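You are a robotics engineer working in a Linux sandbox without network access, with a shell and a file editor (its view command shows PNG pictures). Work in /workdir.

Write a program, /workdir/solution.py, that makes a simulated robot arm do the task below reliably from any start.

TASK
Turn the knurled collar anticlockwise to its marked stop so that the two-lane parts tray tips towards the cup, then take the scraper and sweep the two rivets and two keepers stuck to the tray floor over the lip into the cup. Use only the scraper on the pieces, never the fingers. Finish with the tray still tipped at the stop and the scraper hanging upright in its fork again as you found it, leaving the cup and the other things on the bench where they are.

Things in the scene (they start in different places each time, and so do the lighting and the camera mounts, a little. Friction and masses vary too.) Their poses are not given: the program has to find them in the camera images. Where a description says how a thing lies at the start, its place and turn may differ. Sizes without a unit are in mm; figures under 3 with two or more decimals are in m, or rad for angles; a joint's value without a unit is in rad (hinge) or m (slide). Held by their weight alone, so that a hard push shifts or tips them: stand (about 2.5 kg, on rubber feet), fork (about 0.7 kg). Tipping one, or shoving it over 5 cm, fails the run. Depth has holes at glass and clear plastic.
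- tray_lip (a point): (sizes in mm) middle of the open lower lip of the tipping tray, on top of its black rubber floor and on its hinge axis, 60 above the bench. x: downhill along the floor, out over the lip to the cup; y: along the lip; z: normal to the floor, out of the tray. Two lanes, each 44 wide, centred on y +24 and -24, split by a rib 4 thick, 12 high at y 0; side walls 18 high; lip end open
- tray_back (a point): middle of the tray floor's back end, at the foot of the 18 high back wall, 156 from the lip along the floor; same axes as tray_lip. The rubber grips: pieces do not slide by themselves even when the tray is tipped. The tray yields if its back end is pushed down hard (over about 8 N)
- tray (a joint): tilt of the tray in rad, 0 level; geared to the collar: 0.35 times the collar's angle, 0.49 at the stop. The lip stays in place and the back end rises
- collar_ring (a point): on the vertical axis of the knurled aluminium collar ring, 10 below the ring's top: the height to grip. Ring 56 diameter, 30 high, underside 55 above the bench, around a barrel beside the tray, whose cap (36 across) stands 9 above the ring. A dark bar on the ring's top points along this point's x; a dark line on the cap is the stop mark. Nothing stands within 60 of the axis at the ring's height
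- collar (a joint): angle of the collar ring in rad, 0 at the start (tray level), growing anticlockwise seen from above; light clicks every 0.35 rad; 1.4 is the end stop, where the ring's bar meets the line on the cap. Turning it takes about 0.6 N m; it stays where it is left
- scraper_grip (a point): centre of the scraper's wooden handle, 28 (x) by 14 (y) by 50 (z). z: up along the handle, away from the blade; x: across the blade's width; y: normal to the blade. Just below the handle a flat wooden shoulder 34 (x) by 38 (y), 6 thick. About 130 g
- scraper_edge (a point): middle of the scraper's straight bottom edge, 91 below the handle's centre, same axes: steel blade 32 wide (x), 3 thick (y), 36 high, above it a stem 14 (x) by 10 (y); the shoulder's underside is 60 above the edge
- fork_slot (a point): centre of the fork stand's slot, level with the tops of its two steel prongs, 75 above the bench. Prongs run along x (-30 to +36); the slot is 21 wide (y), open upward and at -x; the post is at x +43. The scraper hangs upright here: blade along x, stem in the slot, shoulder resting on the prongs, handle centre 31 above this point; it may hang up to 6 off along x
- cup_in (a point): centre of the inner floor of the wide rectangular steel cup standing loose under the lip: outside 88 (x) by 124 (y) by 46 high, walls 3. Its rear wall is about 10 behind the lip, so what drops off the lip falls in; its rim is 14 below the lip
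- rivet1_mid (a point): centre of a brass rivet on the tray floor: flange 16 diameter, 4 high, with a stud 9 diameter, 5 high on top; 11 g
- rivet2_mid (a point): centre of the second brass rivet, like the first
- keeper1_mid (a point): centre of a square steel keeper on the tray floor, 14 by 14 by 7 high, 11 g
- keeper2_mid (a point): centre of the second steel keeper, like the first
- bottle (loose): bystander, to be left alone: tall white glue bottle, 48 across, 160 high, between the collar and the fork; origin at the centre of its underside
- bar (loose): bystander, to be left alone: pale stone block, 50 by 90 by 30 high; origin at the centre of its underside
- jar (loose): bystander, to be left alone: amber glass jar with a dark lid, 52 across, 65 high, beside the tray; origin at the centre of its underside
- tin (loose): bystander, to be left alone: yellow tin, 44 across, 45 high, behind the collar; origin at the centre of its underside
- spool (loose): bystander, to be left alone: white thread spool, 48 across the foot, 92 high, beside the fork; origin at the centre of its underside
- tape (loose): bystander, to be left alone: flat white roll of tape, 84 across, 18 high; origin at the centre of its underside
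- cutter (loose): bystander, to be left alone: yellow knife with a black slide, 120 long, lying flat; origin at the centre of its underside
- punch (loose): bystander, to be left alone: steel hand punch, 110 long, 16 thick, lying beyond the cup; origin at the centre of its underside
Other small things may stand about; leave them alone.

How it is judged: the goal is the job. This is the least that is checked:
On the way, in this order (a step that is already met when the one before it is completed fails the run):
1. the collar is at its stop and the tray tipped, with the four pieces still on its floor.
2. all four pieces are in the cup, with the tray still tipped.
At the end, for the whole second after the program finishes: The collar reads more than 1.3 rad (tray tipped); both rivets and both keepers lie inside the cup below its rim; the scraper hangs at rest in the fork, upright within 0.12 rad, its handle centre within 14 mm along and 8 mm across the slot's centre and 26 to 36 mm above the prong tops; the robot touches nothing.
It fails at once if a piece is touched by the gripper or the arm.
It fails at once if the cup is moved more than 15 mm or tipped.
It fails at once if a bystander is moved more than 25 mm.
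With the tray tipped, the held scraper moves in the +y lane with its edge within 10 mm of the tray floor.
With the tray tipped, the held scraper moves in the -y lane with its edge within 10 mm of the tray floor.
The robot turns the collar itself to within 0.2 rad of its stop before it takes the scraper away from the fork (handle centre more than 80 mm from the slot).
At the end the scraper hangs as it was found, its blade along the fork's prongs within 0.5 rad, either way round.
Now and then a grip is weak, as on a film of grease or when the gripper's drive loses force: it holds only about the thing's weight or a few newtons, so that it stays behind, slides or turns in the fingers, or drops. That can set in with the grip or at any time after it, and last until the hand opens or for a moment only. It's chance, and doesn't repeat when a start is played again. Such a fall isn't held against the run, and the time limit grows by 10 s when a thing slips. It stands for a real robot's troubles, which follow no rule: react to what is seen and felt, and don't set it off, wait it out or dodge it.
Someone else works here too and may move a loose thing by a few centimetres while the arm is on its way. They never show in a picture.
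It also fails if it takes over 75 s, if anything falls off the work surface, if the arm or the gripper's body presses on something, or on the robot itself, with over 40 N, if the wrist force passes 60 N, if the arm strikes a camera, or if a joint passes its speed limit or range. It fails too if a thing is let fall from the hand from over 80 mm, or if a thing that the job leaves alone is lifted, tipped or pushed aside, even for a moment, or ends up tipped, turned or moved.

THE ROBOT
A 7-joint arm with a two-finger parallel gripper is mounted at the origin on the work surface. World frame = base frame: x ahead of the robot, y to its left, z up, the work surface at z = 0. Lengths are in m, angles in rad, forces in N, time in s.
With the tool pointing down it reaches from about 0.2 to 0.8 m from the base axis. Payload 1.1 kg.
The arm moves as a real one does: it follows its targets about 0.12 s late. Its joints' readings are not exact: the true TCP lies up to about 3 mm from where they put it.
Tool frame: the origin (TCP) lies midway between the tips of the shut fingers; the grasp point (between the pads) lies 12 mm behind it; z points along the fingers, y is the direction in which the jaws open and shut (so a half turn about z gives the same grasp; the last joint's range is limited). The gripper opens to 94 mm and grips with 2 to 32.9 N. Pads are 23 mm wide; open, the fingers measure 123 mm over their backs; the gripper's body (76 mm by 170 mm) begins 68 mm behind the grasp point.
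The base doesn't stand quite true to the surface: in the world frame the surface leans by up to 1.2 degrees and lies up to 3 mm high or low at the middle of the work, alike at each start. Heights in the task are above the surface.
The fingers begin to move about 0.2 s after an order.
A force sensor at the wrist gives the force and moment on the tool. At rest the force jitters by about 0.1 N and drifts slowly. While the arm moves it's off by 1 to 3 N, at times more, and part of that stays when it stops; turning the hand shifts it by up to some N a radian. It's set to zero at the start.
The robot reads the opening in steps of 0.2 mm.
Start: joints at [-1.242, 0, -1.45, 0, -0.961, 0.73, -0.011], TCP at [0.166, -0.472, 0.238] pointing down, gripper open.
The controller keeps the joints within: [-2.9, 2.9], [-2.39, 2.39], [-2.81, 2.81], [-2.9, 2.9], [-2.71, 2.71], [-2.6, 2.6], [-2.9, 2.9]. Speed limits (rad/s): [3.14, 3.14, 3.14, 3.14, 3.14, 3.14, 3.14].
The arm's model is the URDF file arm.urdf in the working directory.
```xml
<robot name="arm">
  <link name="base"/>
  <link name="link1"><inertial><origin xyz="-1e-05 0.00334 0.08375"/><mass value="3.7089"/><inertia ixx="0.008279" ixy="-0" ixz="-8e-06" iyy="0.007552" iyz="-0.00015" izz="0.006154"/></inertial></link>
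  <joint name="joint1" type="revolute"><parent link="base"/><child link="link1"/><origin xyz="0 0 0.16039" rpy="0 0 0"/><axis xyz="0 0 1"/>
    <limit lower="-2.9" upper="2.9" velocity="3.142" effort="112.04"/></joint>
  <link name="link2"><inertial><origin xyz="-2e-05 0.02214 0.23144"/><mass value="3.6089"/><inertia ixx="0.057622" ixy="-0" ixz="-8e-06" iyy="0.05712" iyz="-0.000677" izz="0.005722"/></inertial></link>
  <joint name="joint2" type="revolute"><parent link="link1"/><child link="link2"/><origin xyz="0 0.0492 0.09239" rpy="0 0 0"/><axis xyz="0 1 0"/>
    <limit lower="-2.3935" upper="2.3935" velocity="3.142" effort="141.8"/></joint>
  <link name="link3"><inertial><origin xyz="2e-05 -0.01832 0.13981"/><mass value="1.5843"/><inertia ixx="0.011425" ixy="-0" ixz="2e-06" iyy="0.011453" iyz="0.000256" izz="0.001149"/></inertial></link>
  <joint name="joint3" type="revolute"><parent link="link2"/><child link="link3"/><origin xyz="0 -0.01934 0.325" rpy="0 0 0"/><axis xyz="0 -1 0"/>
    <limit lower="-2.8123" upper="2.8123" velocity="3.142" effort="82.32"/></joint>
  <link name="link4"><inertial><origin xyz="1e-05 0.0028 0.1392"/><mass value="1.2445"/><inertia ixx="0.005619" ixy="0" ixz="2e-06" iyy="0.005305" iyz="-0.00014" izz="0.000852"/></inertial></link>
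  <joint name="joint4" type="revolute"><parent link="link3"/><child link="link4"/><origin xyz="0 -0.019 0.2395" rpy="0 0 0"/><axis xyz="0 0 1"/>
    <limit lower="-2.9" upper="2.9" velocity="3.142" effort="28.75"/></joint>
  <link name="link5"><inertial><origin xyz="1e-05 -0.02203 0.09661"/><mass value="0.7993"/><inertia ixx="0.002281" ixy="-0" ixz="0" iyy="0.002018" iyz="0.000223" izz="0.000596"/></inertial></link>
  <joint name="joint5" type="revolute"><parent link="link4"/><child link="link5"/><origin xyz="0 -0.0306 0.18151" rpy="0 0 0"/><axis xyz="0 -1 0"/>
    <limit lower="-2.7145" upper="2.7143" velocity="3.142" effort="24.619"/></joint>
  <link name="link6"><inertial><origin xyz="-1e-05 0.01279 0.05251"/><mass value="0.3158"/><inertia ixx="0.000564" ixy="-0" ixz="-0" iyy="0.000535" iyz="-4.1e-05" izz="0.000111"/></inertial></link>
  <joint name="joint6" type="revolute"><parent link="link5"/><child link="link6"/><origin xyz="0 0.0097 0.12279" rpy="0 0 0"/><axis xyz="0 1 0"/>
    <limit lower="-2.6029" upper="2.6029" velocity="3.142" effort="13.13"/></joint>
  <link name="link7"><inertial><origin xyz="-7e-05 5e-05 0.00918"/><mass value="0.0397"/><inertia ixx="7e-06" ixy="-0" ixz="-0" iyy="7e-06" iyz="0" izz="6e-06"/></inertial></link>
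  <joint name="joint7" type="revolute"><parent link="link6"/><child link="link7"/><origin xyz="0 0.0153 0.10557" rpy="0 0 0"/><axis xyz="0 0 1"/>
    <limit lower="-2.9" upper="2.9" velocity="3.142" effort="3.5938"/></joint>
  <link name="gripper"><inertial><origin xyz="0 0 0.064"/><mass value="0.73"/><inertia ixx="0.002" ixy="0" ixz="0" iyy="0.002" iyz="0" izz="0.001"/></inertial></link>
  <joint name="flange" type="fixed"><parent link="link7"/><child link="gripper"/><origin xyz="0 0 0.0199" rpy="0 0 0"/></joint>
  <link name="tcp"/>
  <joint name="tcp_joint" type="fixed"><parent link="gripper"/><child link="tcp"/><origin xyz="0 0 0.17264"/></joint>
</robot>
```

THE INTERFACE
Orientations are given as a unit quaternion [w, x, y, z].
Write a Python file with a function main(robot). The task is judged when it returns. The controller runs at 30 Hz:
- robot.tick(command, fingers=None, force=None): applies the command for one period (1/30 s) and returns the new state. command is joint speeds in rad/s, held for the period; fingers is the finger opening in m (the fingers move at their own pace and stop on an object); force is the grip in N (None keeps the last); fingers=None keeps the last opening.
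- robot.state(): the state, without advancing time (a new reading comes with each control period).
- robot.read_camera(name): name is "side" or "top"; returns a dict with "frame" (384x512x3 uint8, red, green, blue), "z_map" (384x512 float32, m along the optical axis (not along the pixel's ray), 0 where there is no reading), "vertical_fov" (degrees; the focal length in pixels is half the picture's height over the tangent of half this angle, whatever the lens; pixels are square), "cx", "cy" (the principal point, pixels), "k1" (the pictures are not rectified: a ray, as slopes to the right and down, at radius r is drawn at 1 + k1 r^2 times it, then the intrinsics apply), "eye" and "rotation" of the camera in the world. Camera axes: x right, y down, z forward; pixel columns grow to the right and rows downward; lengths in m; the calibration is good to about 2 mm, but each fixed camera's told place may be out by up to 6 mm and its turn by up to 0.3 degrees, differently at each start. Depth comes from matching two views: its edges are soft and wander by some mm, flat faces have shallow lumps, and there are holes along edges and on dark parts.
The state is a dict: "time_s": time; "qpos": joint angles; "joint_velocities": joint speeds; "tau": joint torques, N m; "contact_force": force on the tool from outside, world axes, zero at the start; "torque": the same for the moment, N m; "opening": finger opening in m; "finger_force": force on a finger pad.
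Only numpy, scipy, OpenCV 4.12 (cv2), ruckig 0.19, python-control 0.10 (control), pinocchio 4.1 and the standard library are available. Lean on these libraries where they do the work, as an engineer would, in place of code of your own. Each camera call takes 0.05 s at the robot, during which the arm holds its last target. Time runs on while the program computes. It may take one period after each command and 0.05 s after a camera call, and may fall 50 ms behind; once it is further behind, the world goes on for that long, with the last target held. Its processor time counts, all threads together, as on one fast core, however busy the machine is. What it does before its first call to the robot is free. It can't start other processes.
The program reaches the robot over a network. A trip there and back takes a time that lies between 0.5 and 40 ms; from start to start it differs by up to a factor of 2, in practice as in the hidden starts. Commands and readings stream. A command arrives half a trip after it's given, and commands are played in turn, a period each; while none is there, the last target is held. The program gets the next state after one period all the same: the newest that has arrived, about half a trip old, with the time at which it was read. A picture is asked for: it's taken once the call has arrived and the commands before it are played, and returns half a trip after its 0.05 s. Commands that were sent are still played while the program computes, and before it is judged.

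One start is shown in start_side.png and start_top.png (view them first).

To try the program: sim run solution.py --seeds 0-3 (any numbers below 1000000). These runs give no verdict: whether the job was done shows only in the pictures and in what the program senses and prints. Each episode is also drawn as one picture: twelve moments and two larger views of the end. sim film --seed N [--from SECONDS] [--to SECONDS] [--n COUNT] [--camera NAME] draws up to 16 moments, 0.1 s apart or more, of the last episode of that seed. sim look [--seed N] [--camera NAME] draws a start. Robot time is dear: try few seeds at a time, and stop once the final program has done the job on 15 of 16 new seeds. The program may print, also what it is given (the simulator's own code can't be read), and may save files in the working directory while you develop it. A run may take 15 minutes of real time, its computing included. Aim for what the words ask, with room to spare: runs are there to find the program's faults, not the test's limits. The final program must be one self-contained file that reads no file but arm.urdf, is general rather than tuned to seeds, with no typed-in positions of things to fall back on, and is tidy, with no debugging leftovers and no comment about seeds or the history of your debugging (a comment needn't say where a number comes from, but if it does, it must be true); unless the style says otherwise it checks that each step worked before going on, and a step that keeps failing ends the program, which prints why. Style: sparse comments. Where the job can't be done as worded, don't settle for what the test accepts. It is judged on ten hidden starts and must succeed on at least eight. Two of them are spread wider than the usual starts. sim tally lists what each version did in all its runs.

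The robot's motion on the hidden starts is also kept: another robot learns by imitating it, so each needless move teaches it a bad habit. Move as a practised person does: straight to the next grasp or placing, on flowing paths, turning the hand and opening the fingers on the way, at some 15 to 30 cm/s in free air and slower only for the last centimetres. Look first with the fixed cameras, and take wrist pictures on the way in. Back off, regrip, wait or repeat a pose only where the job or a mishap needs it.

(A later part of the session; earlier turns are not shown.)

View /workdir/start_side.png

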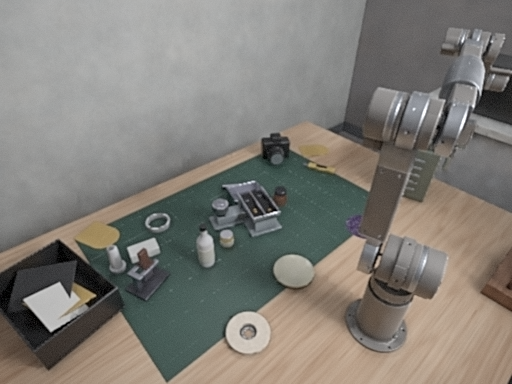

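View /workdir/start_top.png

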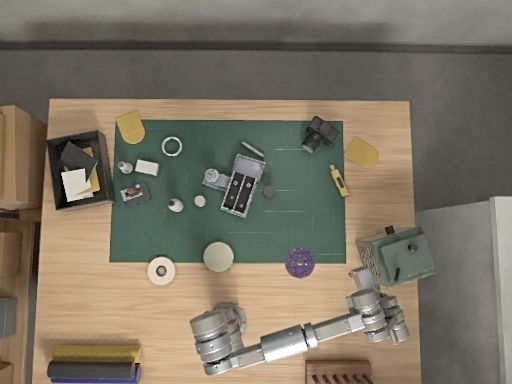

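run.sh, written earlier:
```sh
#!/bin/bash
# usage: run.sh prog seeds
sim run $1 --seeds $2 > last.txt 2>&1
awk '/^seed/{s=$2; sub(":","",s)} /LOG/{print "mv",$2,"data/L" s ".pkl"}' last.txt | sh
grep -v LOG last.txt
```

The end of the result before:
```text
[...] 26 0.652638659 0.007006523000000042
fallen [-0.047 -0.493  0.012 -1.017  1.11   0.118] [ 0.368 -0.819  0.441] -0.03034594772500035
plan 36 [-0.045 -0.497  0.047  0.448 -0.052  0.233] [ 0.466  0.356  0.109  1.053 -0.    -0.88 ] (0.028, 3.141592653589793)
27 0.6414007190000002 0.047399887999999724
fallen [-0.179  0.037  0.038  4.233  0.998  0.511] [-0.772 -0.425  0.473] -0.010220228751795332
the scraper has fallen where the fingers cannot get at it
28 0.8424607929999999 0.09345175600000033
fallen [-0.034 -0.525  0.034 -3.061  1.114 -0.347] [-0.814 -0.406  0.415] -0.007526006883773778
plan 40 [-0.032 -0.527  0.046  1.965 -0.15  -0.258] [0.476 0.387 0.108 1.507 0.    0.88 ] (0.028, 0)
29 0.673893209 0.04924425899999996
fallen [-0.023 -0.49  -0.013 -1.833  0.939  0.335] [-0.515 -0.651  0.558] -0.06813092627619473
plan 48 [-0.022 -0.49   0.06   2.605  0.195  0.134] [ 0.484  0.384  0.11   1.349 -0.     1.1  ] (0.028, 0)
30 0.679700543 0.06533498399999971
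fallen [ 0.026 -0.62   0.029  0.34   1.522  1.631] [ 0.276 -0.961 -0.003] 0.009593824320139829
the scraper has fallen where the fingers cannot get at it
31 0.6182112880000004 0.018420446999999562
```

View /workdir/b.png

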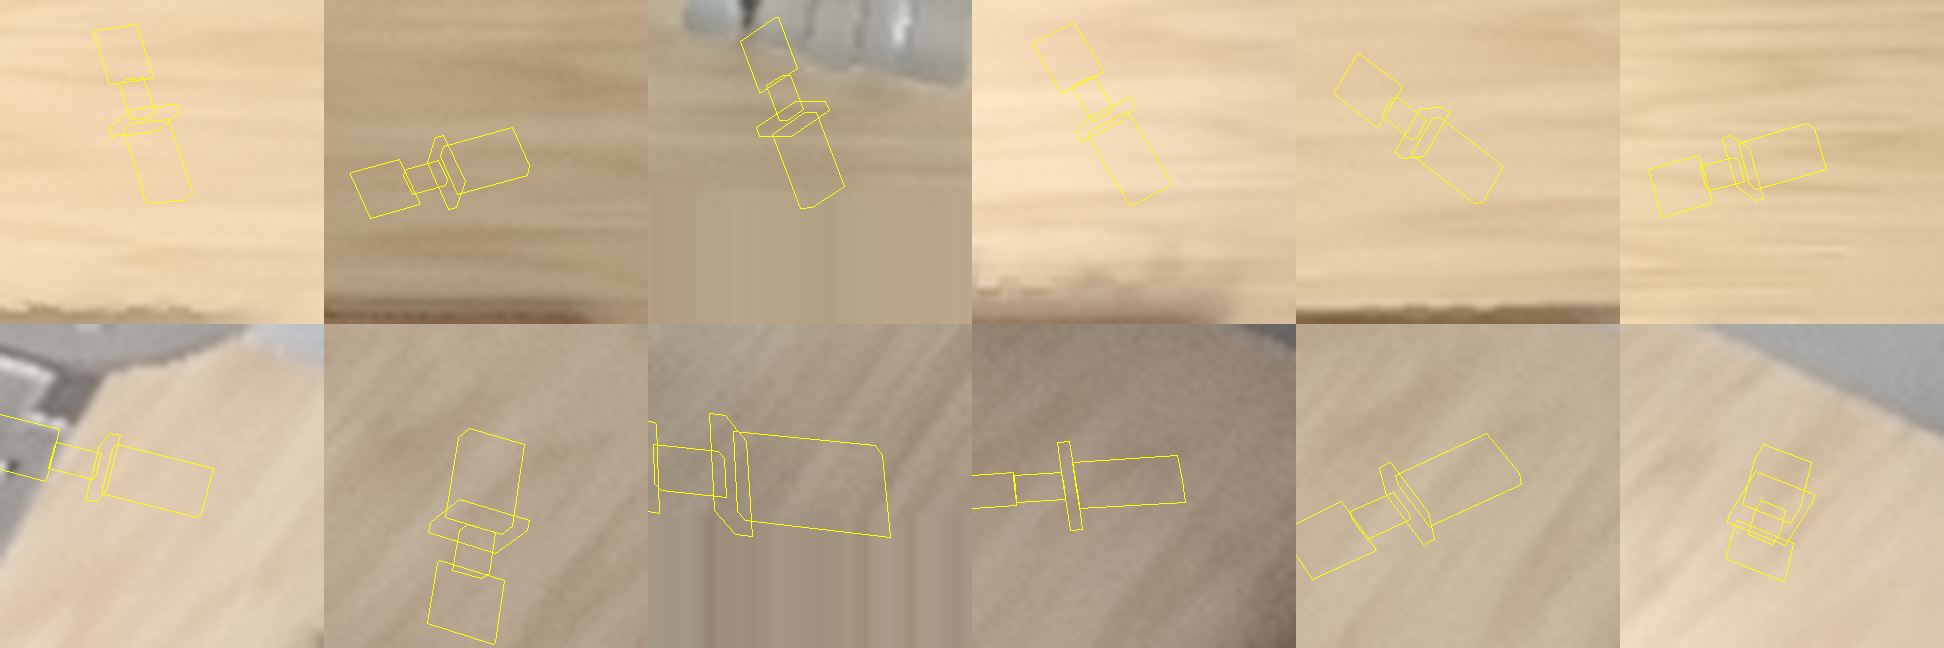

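```bash
cd /workdir && wc -l core.py armx.py job.py && cat core.py armx.py
```

```bash
cd /workdir && sed -n 1,330p job.py
```

```bash
cd /workdir && sed -n '331,$p' job.py
```

```bash
cd /workdir && for f in t.py logx.py f_drop.py dev.py run.sh lg.py ov.py tr.py; do echo "#### $f"; cat $f; done; ls
```

```text
  376 core.py
   97 armx.py
  669 job.py
 1142 total
import os

os.environ["OPENBLAS_NUM_THREADS"] = os.environ["OMP_NUM_THREADS"] = "1"

from collections import deque
from functools import cache
from itertools import product

import cv2
import numpy as np
import pinocchio as pin
from scipy.spatial import KDTree
from scipy.spatial.transform import Rotation

cv2.setNumThreads(1)

DT = 1 / 30
MM = 1e-3
X, Y, Z = np.eye(3)
WORK_MIDDLE = np.array([0.5, 0.0])

TRAY_STOP, COLLAR_STOP = 0.49, 1.4
LIP_HEIGHT, TRAY_LENGTH, LANE_Y = 60 * MM, 156 * MM, 24 * MM
LANES = (LANE_Y, -LANE_Y)
COLLAR_AT = np.array([-50, 130, 75]) * MM  # from the bench below the lip
HANDLE_HEIGHT, EDGE_DROP = 106 * MM, 91 * MM
TRAVEL_SPEED, TURN_RATE = 0.29, 1.5
FULL_GRIP, WEAK_GRIP = 32, 7


class Failure(Exception):
    """A step keeps failing."""


class Lost(Exception):
    """The fingers have closed on nothing."""


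def frame(xyz=(0, 0, 0), yaw=0.0, pitch=0.0, roll=0.0):
    T = np.eye(4)
    T[:3, :3], T[:3, 3] = pin.rpy.rpyToMatrix(float(roll), float(pitch), float(yaw)), xyz
    return T


def frame_at(pose):
    return frame(pose[:3], *pose[3:])


def pose_of(T):
    """Position, yaw, pitch and roll, with the yaw in the turn that the last joint reaches."""
    roll, pitch, yaw = pin.rpy.matrixToRpy(T[:3, :3])
    return np.r_[T[:3, 3], neutral_yaw(T[:, 3]) + wrap(yaw - neutral_yaw(T[:, 3])), pitch, roll]


def neutral_yaw(xy):
    return np.arctan2(xy[1], xy[0]) + np.pi / 2


def apply(T, points):
    return np.asarray(points) @ T[:3, :3].T + T[:3, 3]


def wrap(angle, period=2 * np.pi):
    return (angle + period / 2) % period - period / 2


# Shapes: lists of (prism vertices, material), in drawing order; sizes in mm.

def prism(outline, z0, z1, material):
    return np.array([(x, y, z) for z in (z0, z1) for x, y in outline]) * MM, material


def box(x0, x1, y0, y1, z0, z1, material):
    return prism([(x0, y0), (x1, y0), (x1, y1), (x0, y1)], z0, z1, material)


def disc(radius, z0, z1, material):
    a = np.arange(12) * np.pi / 6
    return prism(1.023 * radius * np.c_[np.cos(a), np.sin(a)], z0, z1, material)


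def placed(T, shape):
    return [(apply(T, vertices), material) for vertices, material in shape]


CUP = [box(-44, 44, -62, 62, 0, 3, "cup floor"), box(41, 44, -62, 62, 0, 46, "cup"),
       box(-44, 44, -62, -59, 0, 46, "cup"), box(-44, -41, -62, 62, 0, 46, "cup"),
       box(-44, 44, 59, 62, 0, 46, "cup")]
BASE = [box(-165, -16, -56, 56, 2, 11, "base"), box(-86, -21, 56, 166, 2, 11, "base"),
        box(-154, -125, -41, 41, 11, 55, "rest"), box(-80, -28, 30, 151, 11, 39, "gear")]
TRAY = [box(-156, 0, -46, 46, -4, 0, "floor"), box(-156, 0, -50, -46, -4, 18, "wall"),
        box(-156, 0, -2, 2, 0, 12, "wall"), box(-156, 0, 46, 50, -4, 18, "wall"),
        box(-160.5, -156, -50, 50, -3, 18, "back")]
COLLAR = placed(frame(COLLAR_AT * (1, 1, 0)),
                [disc(18, 39, 55, "barrel"), disc(28, 55, 85, "ring"), disc(18, 85, 94, "cap")])
FOOT = [box(-45, 63, -40, 40, 0, 10, "foot"), box(36, 50, -8, 8, 10, 69, "post")]
PRONGS = [box(-30, 36, -22, -10.5, 69, 75, "prong"), box(-30, 36, 10.5, 22, 69, 75, "prong"),
          box(36, 50, -22, 22, 69, 75, "yoke")]
# The scraper's frame here has x normal to the blade, as the hand's has when holding it.
SCRAPER = [box(-1.5, 1.5, -16, 16, -91, -55, "blade"), box(-5, 5, -7, 7, -55, -31, "stem"),
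           box(-19, 19, -17, 17, -31, -25, "shoulder"), box(-7, 7, -14, 14, -25, 25, "handle")]
HAND_BODY = [box(-83.5, 83.5, -21.2, 21.2, 85, 158, "body"), disc(20.4, 158, 200, "wrist")]
HAND_BODY_IN_DEPTH = np.array([[-83.5, -18, 85], [83.5, 18, 158]]) * MM
TONE = {"handle": "wood", "shoulder": "wood", "foot": "dark", "floor": "dark"}


def ground(p):
    return frame((p[0], p[1], 0), p[2])


def tray_frame(stand, tilt=TRAY_STOP):
    return ground(stand) @ frame(LIP_HEIGHT * Z, pitch=tilt)


def stand_shape(p, tilt=0.0):
    tray = placed(tray_frame((0, 0, 0), tilt), TRAY)
    return placed(ground(p), placed(frame(34 * MM * X), CUP) + BASE + tray + COLLAR)


def fork_shape(p):
    """p: x, y, yaw and, if the scraper hangs there, its offset along the slot."""
    scraper = placed(frame((p[3], 0, HANDLE_HEIGHT), np.pi / 2), SCRAPER) if len(p) > 3 else []
    return placed(ground(p), FOOT + scraper[:2] + PRONGS + scraper[2:])


def hand_fittings(opening):
    back = opening / MM / 2 + 15
    return [box(-back, back, -12, 12, -12, 68, "fingers"), box(-85, 85, -12, 12, 68, 76, "rail"),
            box(-15, 15, -55, -24, 62, 105, "housing"), disc(23, 195, 260, "arm")]


def hand_shape(hand, opening):
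    return placed(hand, HAND_BODY + hand_fittings(opening))


@cache
def prism_faces(n):
    faces = [np.arange(n, 2 * n), np.arange(n)[::-1]]
    faces += [np.array([i, (i + 1) % n, n + (i + 1) % n, n + i]) for i in range(n)]
    return faces, np.array([f[:3] for f in faces])


class Camera:
    """A fixed camera, its pose expressed in the bench frame (z = 0 on the bench)."""

    def __init__(self, robot, name):
        self.robot, self.name = robot, name
        shot = self.shoot(2)
        rows, cols = self.depth.shape
        self.focal = rows / 2 / np.tan(np.radians(shot["vertical_fov"]) / 2)
        self.centre, self.k1 = np.array([shot["cx"], shot["cy"]]), shot["k1"]
        self.pose = frame(shot["eye"])
        self.pose[:3, :3] = Rotation.from_quat(np.roll(shot["rotation"], -1)).as_matrix()
        drawn = ((np.dstack(np.meshgrid(np.arange(cols), np.arange(rows))) - self.centre) / self.focal).astype(np.float32)
        slopes = drawn
        for _ in range(2):
            slopes = drawn / (1 + self.k1 * (slopes[..., :1] ** 2 + slopes[..., 1:] ** 2))
        self.rays = np.dstack([slopes, np.ones((rows, cols), np.float32)])
        self.plane = self.fit_bench()
        self.pose = np.linalg.inv(bench_frame(self.plane)) @ self.pose

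    def shoot(self, count=1):
        shots = [self.robot.read_camera(self.name) for _ in range(count)]
        self.rgb = sum(s["frame"].astype(np.float32) for s in shots) / count
        seen = sum((s["z_map"] > 0).astype(np.float32) for s in shots)
        self.depth = sum(s["z_map"] for s in shots) / np.where(seen > 0, seen, np.nan)
        return shots[0]

    def points(self, around=None, pixels=50):
        window = np.s_[:]
        if around is not None:
            col, row = np.maximum(self.project(around).astype(int) - pixels, 0)
            window = np.s_[row:row + 2 * pixels, col:col + 2 * pixels]
        P = (self.rays[window] * self.depth[window][..., None]).reshape(-1, 3)
        return apply(self.pose, P[np.isfinite(P[:, 2])])

    def colours(self, points):
        return cv2.remap(self.rgb, self.project(points).astype(np.float32), None, cv2.INTER_LINEAR)

    def project(self, points):
        local = (points - self.pose[:3, 3]) @ self.pose[:3, :3]
        slopes = local[..., :2] / local[..., 2:]
        return slopes * (1 + self.k1 * (slopes ** 2).sum(-1, keepdims=True)) * self.focal + self.centre

    def slide(self, shape, pixels):
        """The level move that shifts a shape by so many pixels."""
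        at = np.vstack([v for v, _ in shape]).mean(0)
        return MM * np.linalg.solve((self.project(at + MM * np.array([X, Y])) - self.project(at)).T, pixels)

    def beyond_box(self, T, low, high):
        """How much further off than the faces of a box, placed at T, the depth readings there are."""
        col, row = np.maximum(self.project(apply(T, (low + high) / 2)).astype(int) - 50, 0)
        window, local = np.s_[row:row + 100, col:col + 100], np.linalg.solve(T, self.pose)
        rays = self.rays[window] @ local[:3, :3].T
        a, b = (low - local[:3, 3]) / rays, (high - local[:3, 3]) / rays
        enter, leave = np.minimum(a, b).max(-1), np.maximum(a, b).min(-1)
        gaps = (self.depth[window] - enter)[cv2.erode(np.uint8(enter < leave), np.ones((7, 7))) > 0]
        gaps = gaps[abs(gaps) < 0.03]
        return np.median(gaps) if len(gaps) > 30 else 0.0

    def fit_bench(self):
        P = self.points()[::3]
        P = P[(P[:, 0] > 0.1) & (np.hypot(P[:, 0], P[:, 1]) < 0.8) & (abs(P[:, 2]) < 0.04)]
        A, keep = np.c_[P[:, :2] - WORK_MIDDLE, np.ones(len(P))], slice(None)
        for band in (12, 8, 6, 5, 5):
            plane = np.linalg.lstsq(A[keep], P[keep, 2], rcond=None)[0]
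            keep = abs(P[:, 2] - A @ plane) < band * MM
        return plane


def bench_frame(plane):
    """Bench to world, from the bench's two slopes and its height at the middle of the reach."""
    return frame((*WORK_MIDDLE, plane[2]), 0, -plane[0], plane[1]) @ frame((*-WORK_MIDDLE, 0))


class HeightMap:
    CELL, CORNER, SIZE = 5 * MM, np.array([0.05, -0.75]), (170, 300)

    def __init__(self, camera):
        P = camera.points()
        cells = np.round((P[:, :2] - self.CORNER) / self.CELL).astype(int)
        inside = ((cells >= 0) & (cells < self.SIZE)).all(1)
        z = np.full(self.SIZE, -1, np.float32)
        np.maximum.at(z, tuple(cells[inside].T), P[inside, 2].astype(np.float32))
        self.z = np.where(z > -1, z, cv2.dilate(z, np.ones((3, 3)))).clip(0)
        self.xy = self.CORNER + self.CELL * np.dstack(np.indices(self.SIZE))

    def match(self, shape, turns, allowed=True):
        """The x, y, yaw at which the shape best explains the heights, and the rms misfit."""
        half = int(max(np.hypot(*v[:, :2].T).max() for v, _ in shape) / self.CELL) + 4
        z, best = np.pad(self.z.clip(0, 0.17), half), []
        for yaw in np.arange(turns) * 2 * np.pi / turns:
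            model = np.zeros((2 * half + 1,) * 2, np.float32)
            for v, _ in placed(frame(yaw=yaw), shape):
                outline = np.round(16 * (v[len(v) // 2:, 1::-1] / self.CELL + half)).astype(np.int32)
                cv2.fillConvexPoly(model, outline, v[-1, 2], cv2.LINE_8, 4)
            mask = cv2.dilate(np.float32(model > 0), np.ones((5, 5)))
            model = cv2.GaussianBlur(model, (0, 0), 1)
            cost = (cv2.matchTemplate(z * z, mask, cv2.TM_CCORR) + (model ** 2 * mask).sum()
                    - 2 * cv2.matchTemplate(z, model * mask, cv2.TM_CCORR)) / mask.sum()
            cost = np.where(allowed, cost, 1)
            at = np.unravel_index(cost.argmin(), cost.shape)
            best.append((cost[at], *self.xy[at], wrap(yaw)))
        cost, *p = min(best)
        return np.array(p), np.sqrt(cost)


class Patch:
    """Compares a drawn shape with a piece of a picture; each face takes the colour that fits.
    A backdrop is the picture without the shape; hidden is a shape whose pixels are ignored."""
    FINE, NOISE, MARGIN = 5, 10, 7
    MIX = np.array([[0.45, 0.45, 0.45], [1.5, -1.5, 0], [0, -1, 1]], np.float32)
    BLUR = (0.6, 1.0)  # pixels: brightness, colour

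    def __init__(self, camera, shape, backdrop=None, hidden=()):
        uv = camera.project(np.vstack([v for v, _ in shape]))
        self.corner = np.floor(uv.min(0)).astype(int) - self.MARGIN
        self.size = np.ceil(uv.max(0)).astype(int) + self.MARGIN - self.corner
        self.camera, self.labels = camera, {}
        self.picture = self.crop(camera.rgb)
        self.backdrop = 0 * self.picture if backdrop is None else self.crop(backdrop)
        cols, rows = (np.arange(n * self.FINE) // self.FINE for n in self.size)
        self.pixel = rows[:, None] * self.size[0] + cols
        covered = cv2.resize(np.float32(self.draw(hidden) > 0), self.size, interpolation=cv2.INTER_AREA)
        self.seen = 1 - (2 * cv2.blur(covered, (3, 3))).clip(0, 1).ravel()
        self.labels, self.trust = {}, np.ones_like(self.seen)

    def crop(self, picture, shift=0):
        middle = self.corner + shift + (self.size - 1) / 2
        return cv2.getRectSubPix(picture, self.size, middle).reshape(-1, 3) @ self.MIX.T

    def draw(self, shape):
        labels = np.zeros(self.pixel.shape, np.uint8)
        for vertices, material in shape:
            uv = (self.camera.project(vertices) - self.corner + 0.5) * self.FINE - 0.5
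            faces, first = prism_faces(len(uv) // 2)
            a, b = uv[first[:, 1]] - uv[first[:, 0]], uv[first[:, 2]] - uv[first[:, 1]]
            uv = np.round(16 * uv).astype(np.int32)
            for k in np.flatnonzero(a[:, 0] * b[:, 1] < a[:, 1] * b[:, 0]):
                label = self.labels.setdefault((material, k), len(self.labels) + 1)
                cv2.fillConvexPoly(labels, uv[faces[k]], label, cv2.LINE_8, 4)
        return labels

    def cover(self, shape):
        labels, n = self.draw(shape), len(self.labels) + 1
        share = np.bincount((self.pixel * n + labels).ravel(), minlength=self.size.prod() * n)
        share = share.reshape(*self.size[::-1], n).astype(np.float32) / self.FINE ** 2
        self.near = self.seen * cv2.dilate(np.float32(share[..., 0] < 0.7), np.ones((5, 5))).ravel()
        self.share = [cv2.GaussianBlur(share, (5, 5), b).reshape(-1, n) for b in self.BLUR]
        self.bare = np.c_[self.share[0][:, 0], self.share[1][:, [0, 0]]]
        tone = np.array(["bench"] + [TONE.get(material, "metal") for material, _ in self.labels])
        alike = tone[:, None] == tone
        self.prior = 1.01 * np.eye(n) - alike / alike.sum(1)

    def weigh(self, weight):
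        weighted = [A.T * weight for A in self.share]
        self.solvers = [np.linalg.inv(W @ A + self.prior).astype(np.float32) @ W
                        for W, A in zip(weighted, self.share)]

    def explain(self, picture):
        colours = self.solvers[0] @ picture[:, :1], self.solvers[1] @ picture[:, 1:]
        return np.hstack(colours), picture - np.hstack([A @ c for A, c in zip(self.share, colours)])

    def misfit(self, residual):
        return np.log1p((residual ** 2).mean(1) / self.NOISE ** 2) @ self.near / (self.near.sum() + 1e-6)

    def paint(self, shape, palette):
        fine = cv2.LUT(cv2.merge([self.draw(shape)] * 4), palette)
        sharp = cv2.resize(fine, self.size, interpolation=cv2.INTER_AREA)
        bright, colour = (cv2.GaussianBlur(sharp, (5, 5), b).reshape(-1, 4) for b in self.BLUR)
        return np.c_[bright[:, 0], colour[:, 1:3]] + np.c_[bright[:, 3], colour[:, [3, 3]]] * self.backdrop

    def best_shift(self, shape, reach):
        self.cover(shape)
        self.weigh(self.near)
        shifts = np.mgrid[-reach:reach + 1, -reach:reach + 1].reshape(2, -1).T
        return min(shifts, key=lambda s: self.misfit(self.explain(self.crop(self.camera.rgb, s))[1]))

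    def linearise(self, shape_of, p, steps):
        """Robust Gauss-Newton normal equations, in units of steps."""
        self.cover(shape_of(p))
        self.weigh(self.trust * self.near)
        colours, residual = self.explain(self.picture - self.bare * self.backdrop)
        self.trust = 1 / (1 + (residual ** 2).mean(1) / self.NOISE ** 2)
        palette = np.tile(np.float32([*colours.mean(0), 0]), (256, 1, 1))
        palette[:len(colours), 0, :3], palette[0, 0, 3] = colours, 1
        J = np.array([self.explain(self.paint(shape_of(p + d), palette) - self.paint(shape_of(p - d), palette))[1] / 2
                      for d in np.diag(steps)])
        Jw = (J * (self.trust * self.near)[:, None]).reshape(len(p), -1)
        return Jw @ J.reshape(len(p), -1).T, Jw @ residual.ravel()


def descend(patches, shape_of, p, steps, rounds):
    for _ in range(rounds):
        H, g = map(sum, zip(*(patch.linearise(shape_of, p, steps) for patch in patches)))
        move = np.clip(1.4 * np.linalg.solve(H + 30 * np.eye(len(p)), g), -3, 3)
        p = p + move * steps
        if abs(move).max() < 0.12:
            break
    return p


def fit(camera, shape_of, p, steps, reach=0, rounds=8, **context):
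    """Refines p; with a reach (pixels), first searches over its leading x and y."""
    p = np.array(p, float)
    if reach:
        shape = shape_of(p)
        p[:2] += camera.slide(shape, Patch(camera, shape, **context).best_shift(shape, reach))
    return descend([Patch(camera, shape_of(p), **context)], shape_of, p, steps, rounds)


def misfits(camera, shapes, **context):
    """How badly each of the shapes explains the pixels that any of them covers."""
    patch = Patch(camera, sum(shapes, []), **context)
    patch.cover(sum(shapes, []))
    near, found = patch.near, []
    for shape in shapes:
        patch.cover(shape)
        patch.near = near
        patch.weigh(near)
        found.append(patch.misfit(patch.explain(patch.picture - patch.bare * patch.backdrop)[1]))
    return np.array(found)


def displacement(camera, shape, earlier, hidden, reach=36):
    """How far over the bench a shape has gone since an earlier picture; None if it has stayed."""
    patch = Patch(camera, shape, hidden=hidden)
    patch.cover(shape)
    mask = np.float32(patch.seen * (patch.bare[:, 0] < 0.9) > 0.5).reshape(patch.size[::-1])
    middle = patch.corner + (patch.size - 1) / 2
    then, now = (cv2.GaussianBlur(cv2.getRectSubPix(rgb, size, middle) @ Patch.MIX.T, (0, 0), 0.8)
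                 for rgb, size in ((earlier, patch.size), (camera.rgb, patch.size + 2 * reach)))
    likeness = np.nan_to_num(cv2.matchTemplate(now, then, cv2.TM_CCOEFF_NORMED, mask=mask), posinf=0)
    shift = np.array(cv2.minMaxLoc(likeness)[3]) - reach
    print("likeness", shift, likeness.max(), likeness[reach, reach])
    return camera.slide(shape, shift) if abs(shift).max() > 1 and likeness.max() > likeness[reach, reach] + 0.1 else None


def flowing(start, legs, ease=0.4):
    """Points, one a period, through the legs (goal, speed), with the corners rounded."""
    points, times = [np.asarray(start)], [0.0]
    for goal, speed in legs:
        step = goal - points[-1]
        times.append(times[-1] + max(np.linalg.norm(step[:3]) / speed, abs(step[3:]).max(initial=0) / TURN_RATE, 1e-3))
        points.append(np.asarray(goal))
    window = np.hanning(round(ease / DT) + 2)[1:-1]
    t = DT * np.arange(2 - len(window), np.ceil(times[-1] / DT) + len(window))
    return np.array([np.convolve(np.interp(t, times, axis), window / window.sum(), "valid")
                     for axis in np.transpose(points)]).T


class Arm:
    """Moves the hand in the bench frame. A pose is x, y, z, yaw, pitch, roll of a frame at the
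    grasp point, with z towards the wrist and x along the jaws' travel."""
    TCP_TO_HAND = np.array([[0, 1, 0, 0], [1, 0, 0, 0], [0, 0, -1, -12 * MM], [0, 0, 0, 1.0]])

    def __init__(self, robot, model, bench):
        self.robot, self.model, self.data, self.bench = robot, model, model.createData(), bench
        self.tcp = model.getFrameId("tcp")
        self.state = robot.state()
        self.q = np.array(self.state["qpos"])
        self.posture, self.sent, self.recent = self.q, self.q, deque([self.q] * 5, 5)
        self.lead, self.compliant = np.zeros(7), False
        self.pose = self.pose_at(self.q)
        self.opening = self.grip = None

    def pose_at(self, q):
        pin.framesForwardKinematics(self.model, self.data, q)
        T = np.linalg.solve(self.bench, self.data.oMf[self.tcp].homogeneous @ self.TCP_TO_HAND)
        return np.r_[T[:3, 3], pin.rpy.matrixToRpy(T[:3, :3])[::-1]]

    def actual(self):
        pose = self.pose_at(np.array(self.state["qpos"]))
        pose[3] = self.pose[3] + wrap(pose[3] - self.pose[3])
        return pose

    @property
    def force(self):
        return self.state["contact_force"] @ self.bench[:3, :3]

    @property
    def moment(self):
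        return self.state["torque"] @ self.bench[:3, :3]

    def correct(self, shift):
        """The hand proved to be further by shift, in the bench frame, than was thought."""
        self.bench = self.bench @ frame(-shift)
        self.pose[:3] += shift

    def solve(self, pose, q, travel):
        goal = pin.SE3(self.bench @ frame_at(pose) @ np.linalg.inv(self.TCP_TO_HAND))
        relax = min(4 * travel, 0.04) * np.array([0, 0, 0, -q[3], 0, self.posture[5] - q[5], 0])
        for _ in range(3):
            pin.framesForwardKinematics(self.model, self.data, q)
            error = pin.log6(self.data.oMf[self.tcp].actInv(goal)).vector
            J = pin.computeFrameJacobian(self.model, self.data, q, self.tcp, pin.LOCAL)
            q = q + relax + J.T @ np.linalg.solve(J @ J.T + 1e-5 * np.eye(6), error - J @ relax)
            relax = 0 * relax
        return q.clip(self.model.lowerPositionLimit + 0.03, self.model.upperPositionLimit - 0.03)

    def reaches(self, *goals):
        q, start = self.q, self.pose
        for goal in goals:
            for pose in np.linspace(start, goal, 15):
                q = self.solve(pose, q, 0.03)
                if abs(frame_at(self.pose_at(q)) - frame_at(pose)).max() > 2 * MM:
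                    return False
            start = goal
        return True

    def tick(self, pose=None):
        if pose is not None:
            q = self.solve(pose, self.q, np.linalg.norm(pose[:3] - self.pose[:3]))
            self.q = self.q + (q - self.q) / max(1, abs(q - self.q).max() / (2.4 * DT))
            self.pose = np.array(pose)
        # The joints stick when they reverse; lead them by what they trail behind their usual lag.
        trail = (self.recent[0] + self.recent[1]) / 2 - self.state["qpos"]
        self.lead += 0.5 * ((0 if self.compliant else 0.5) * trail.clip(-0.01, 0.01) - self.lead)
        target = self.q + self.lead
        self.state = self.robot.tick((target - self.sent) / DT, self.opening, self.grip)
        self.sent = target
        self.recent.append(self.q)

    def wait(self, seconds):
        for _ in range(round(seconds / DT)):
            self.tick()

    def move(self, *legs, ease=0.4):
        for pose in flowing(self.pose, legs, ease):
            self.tick(pose)

    def hand(self):
        return frame_at(self.actual())
```

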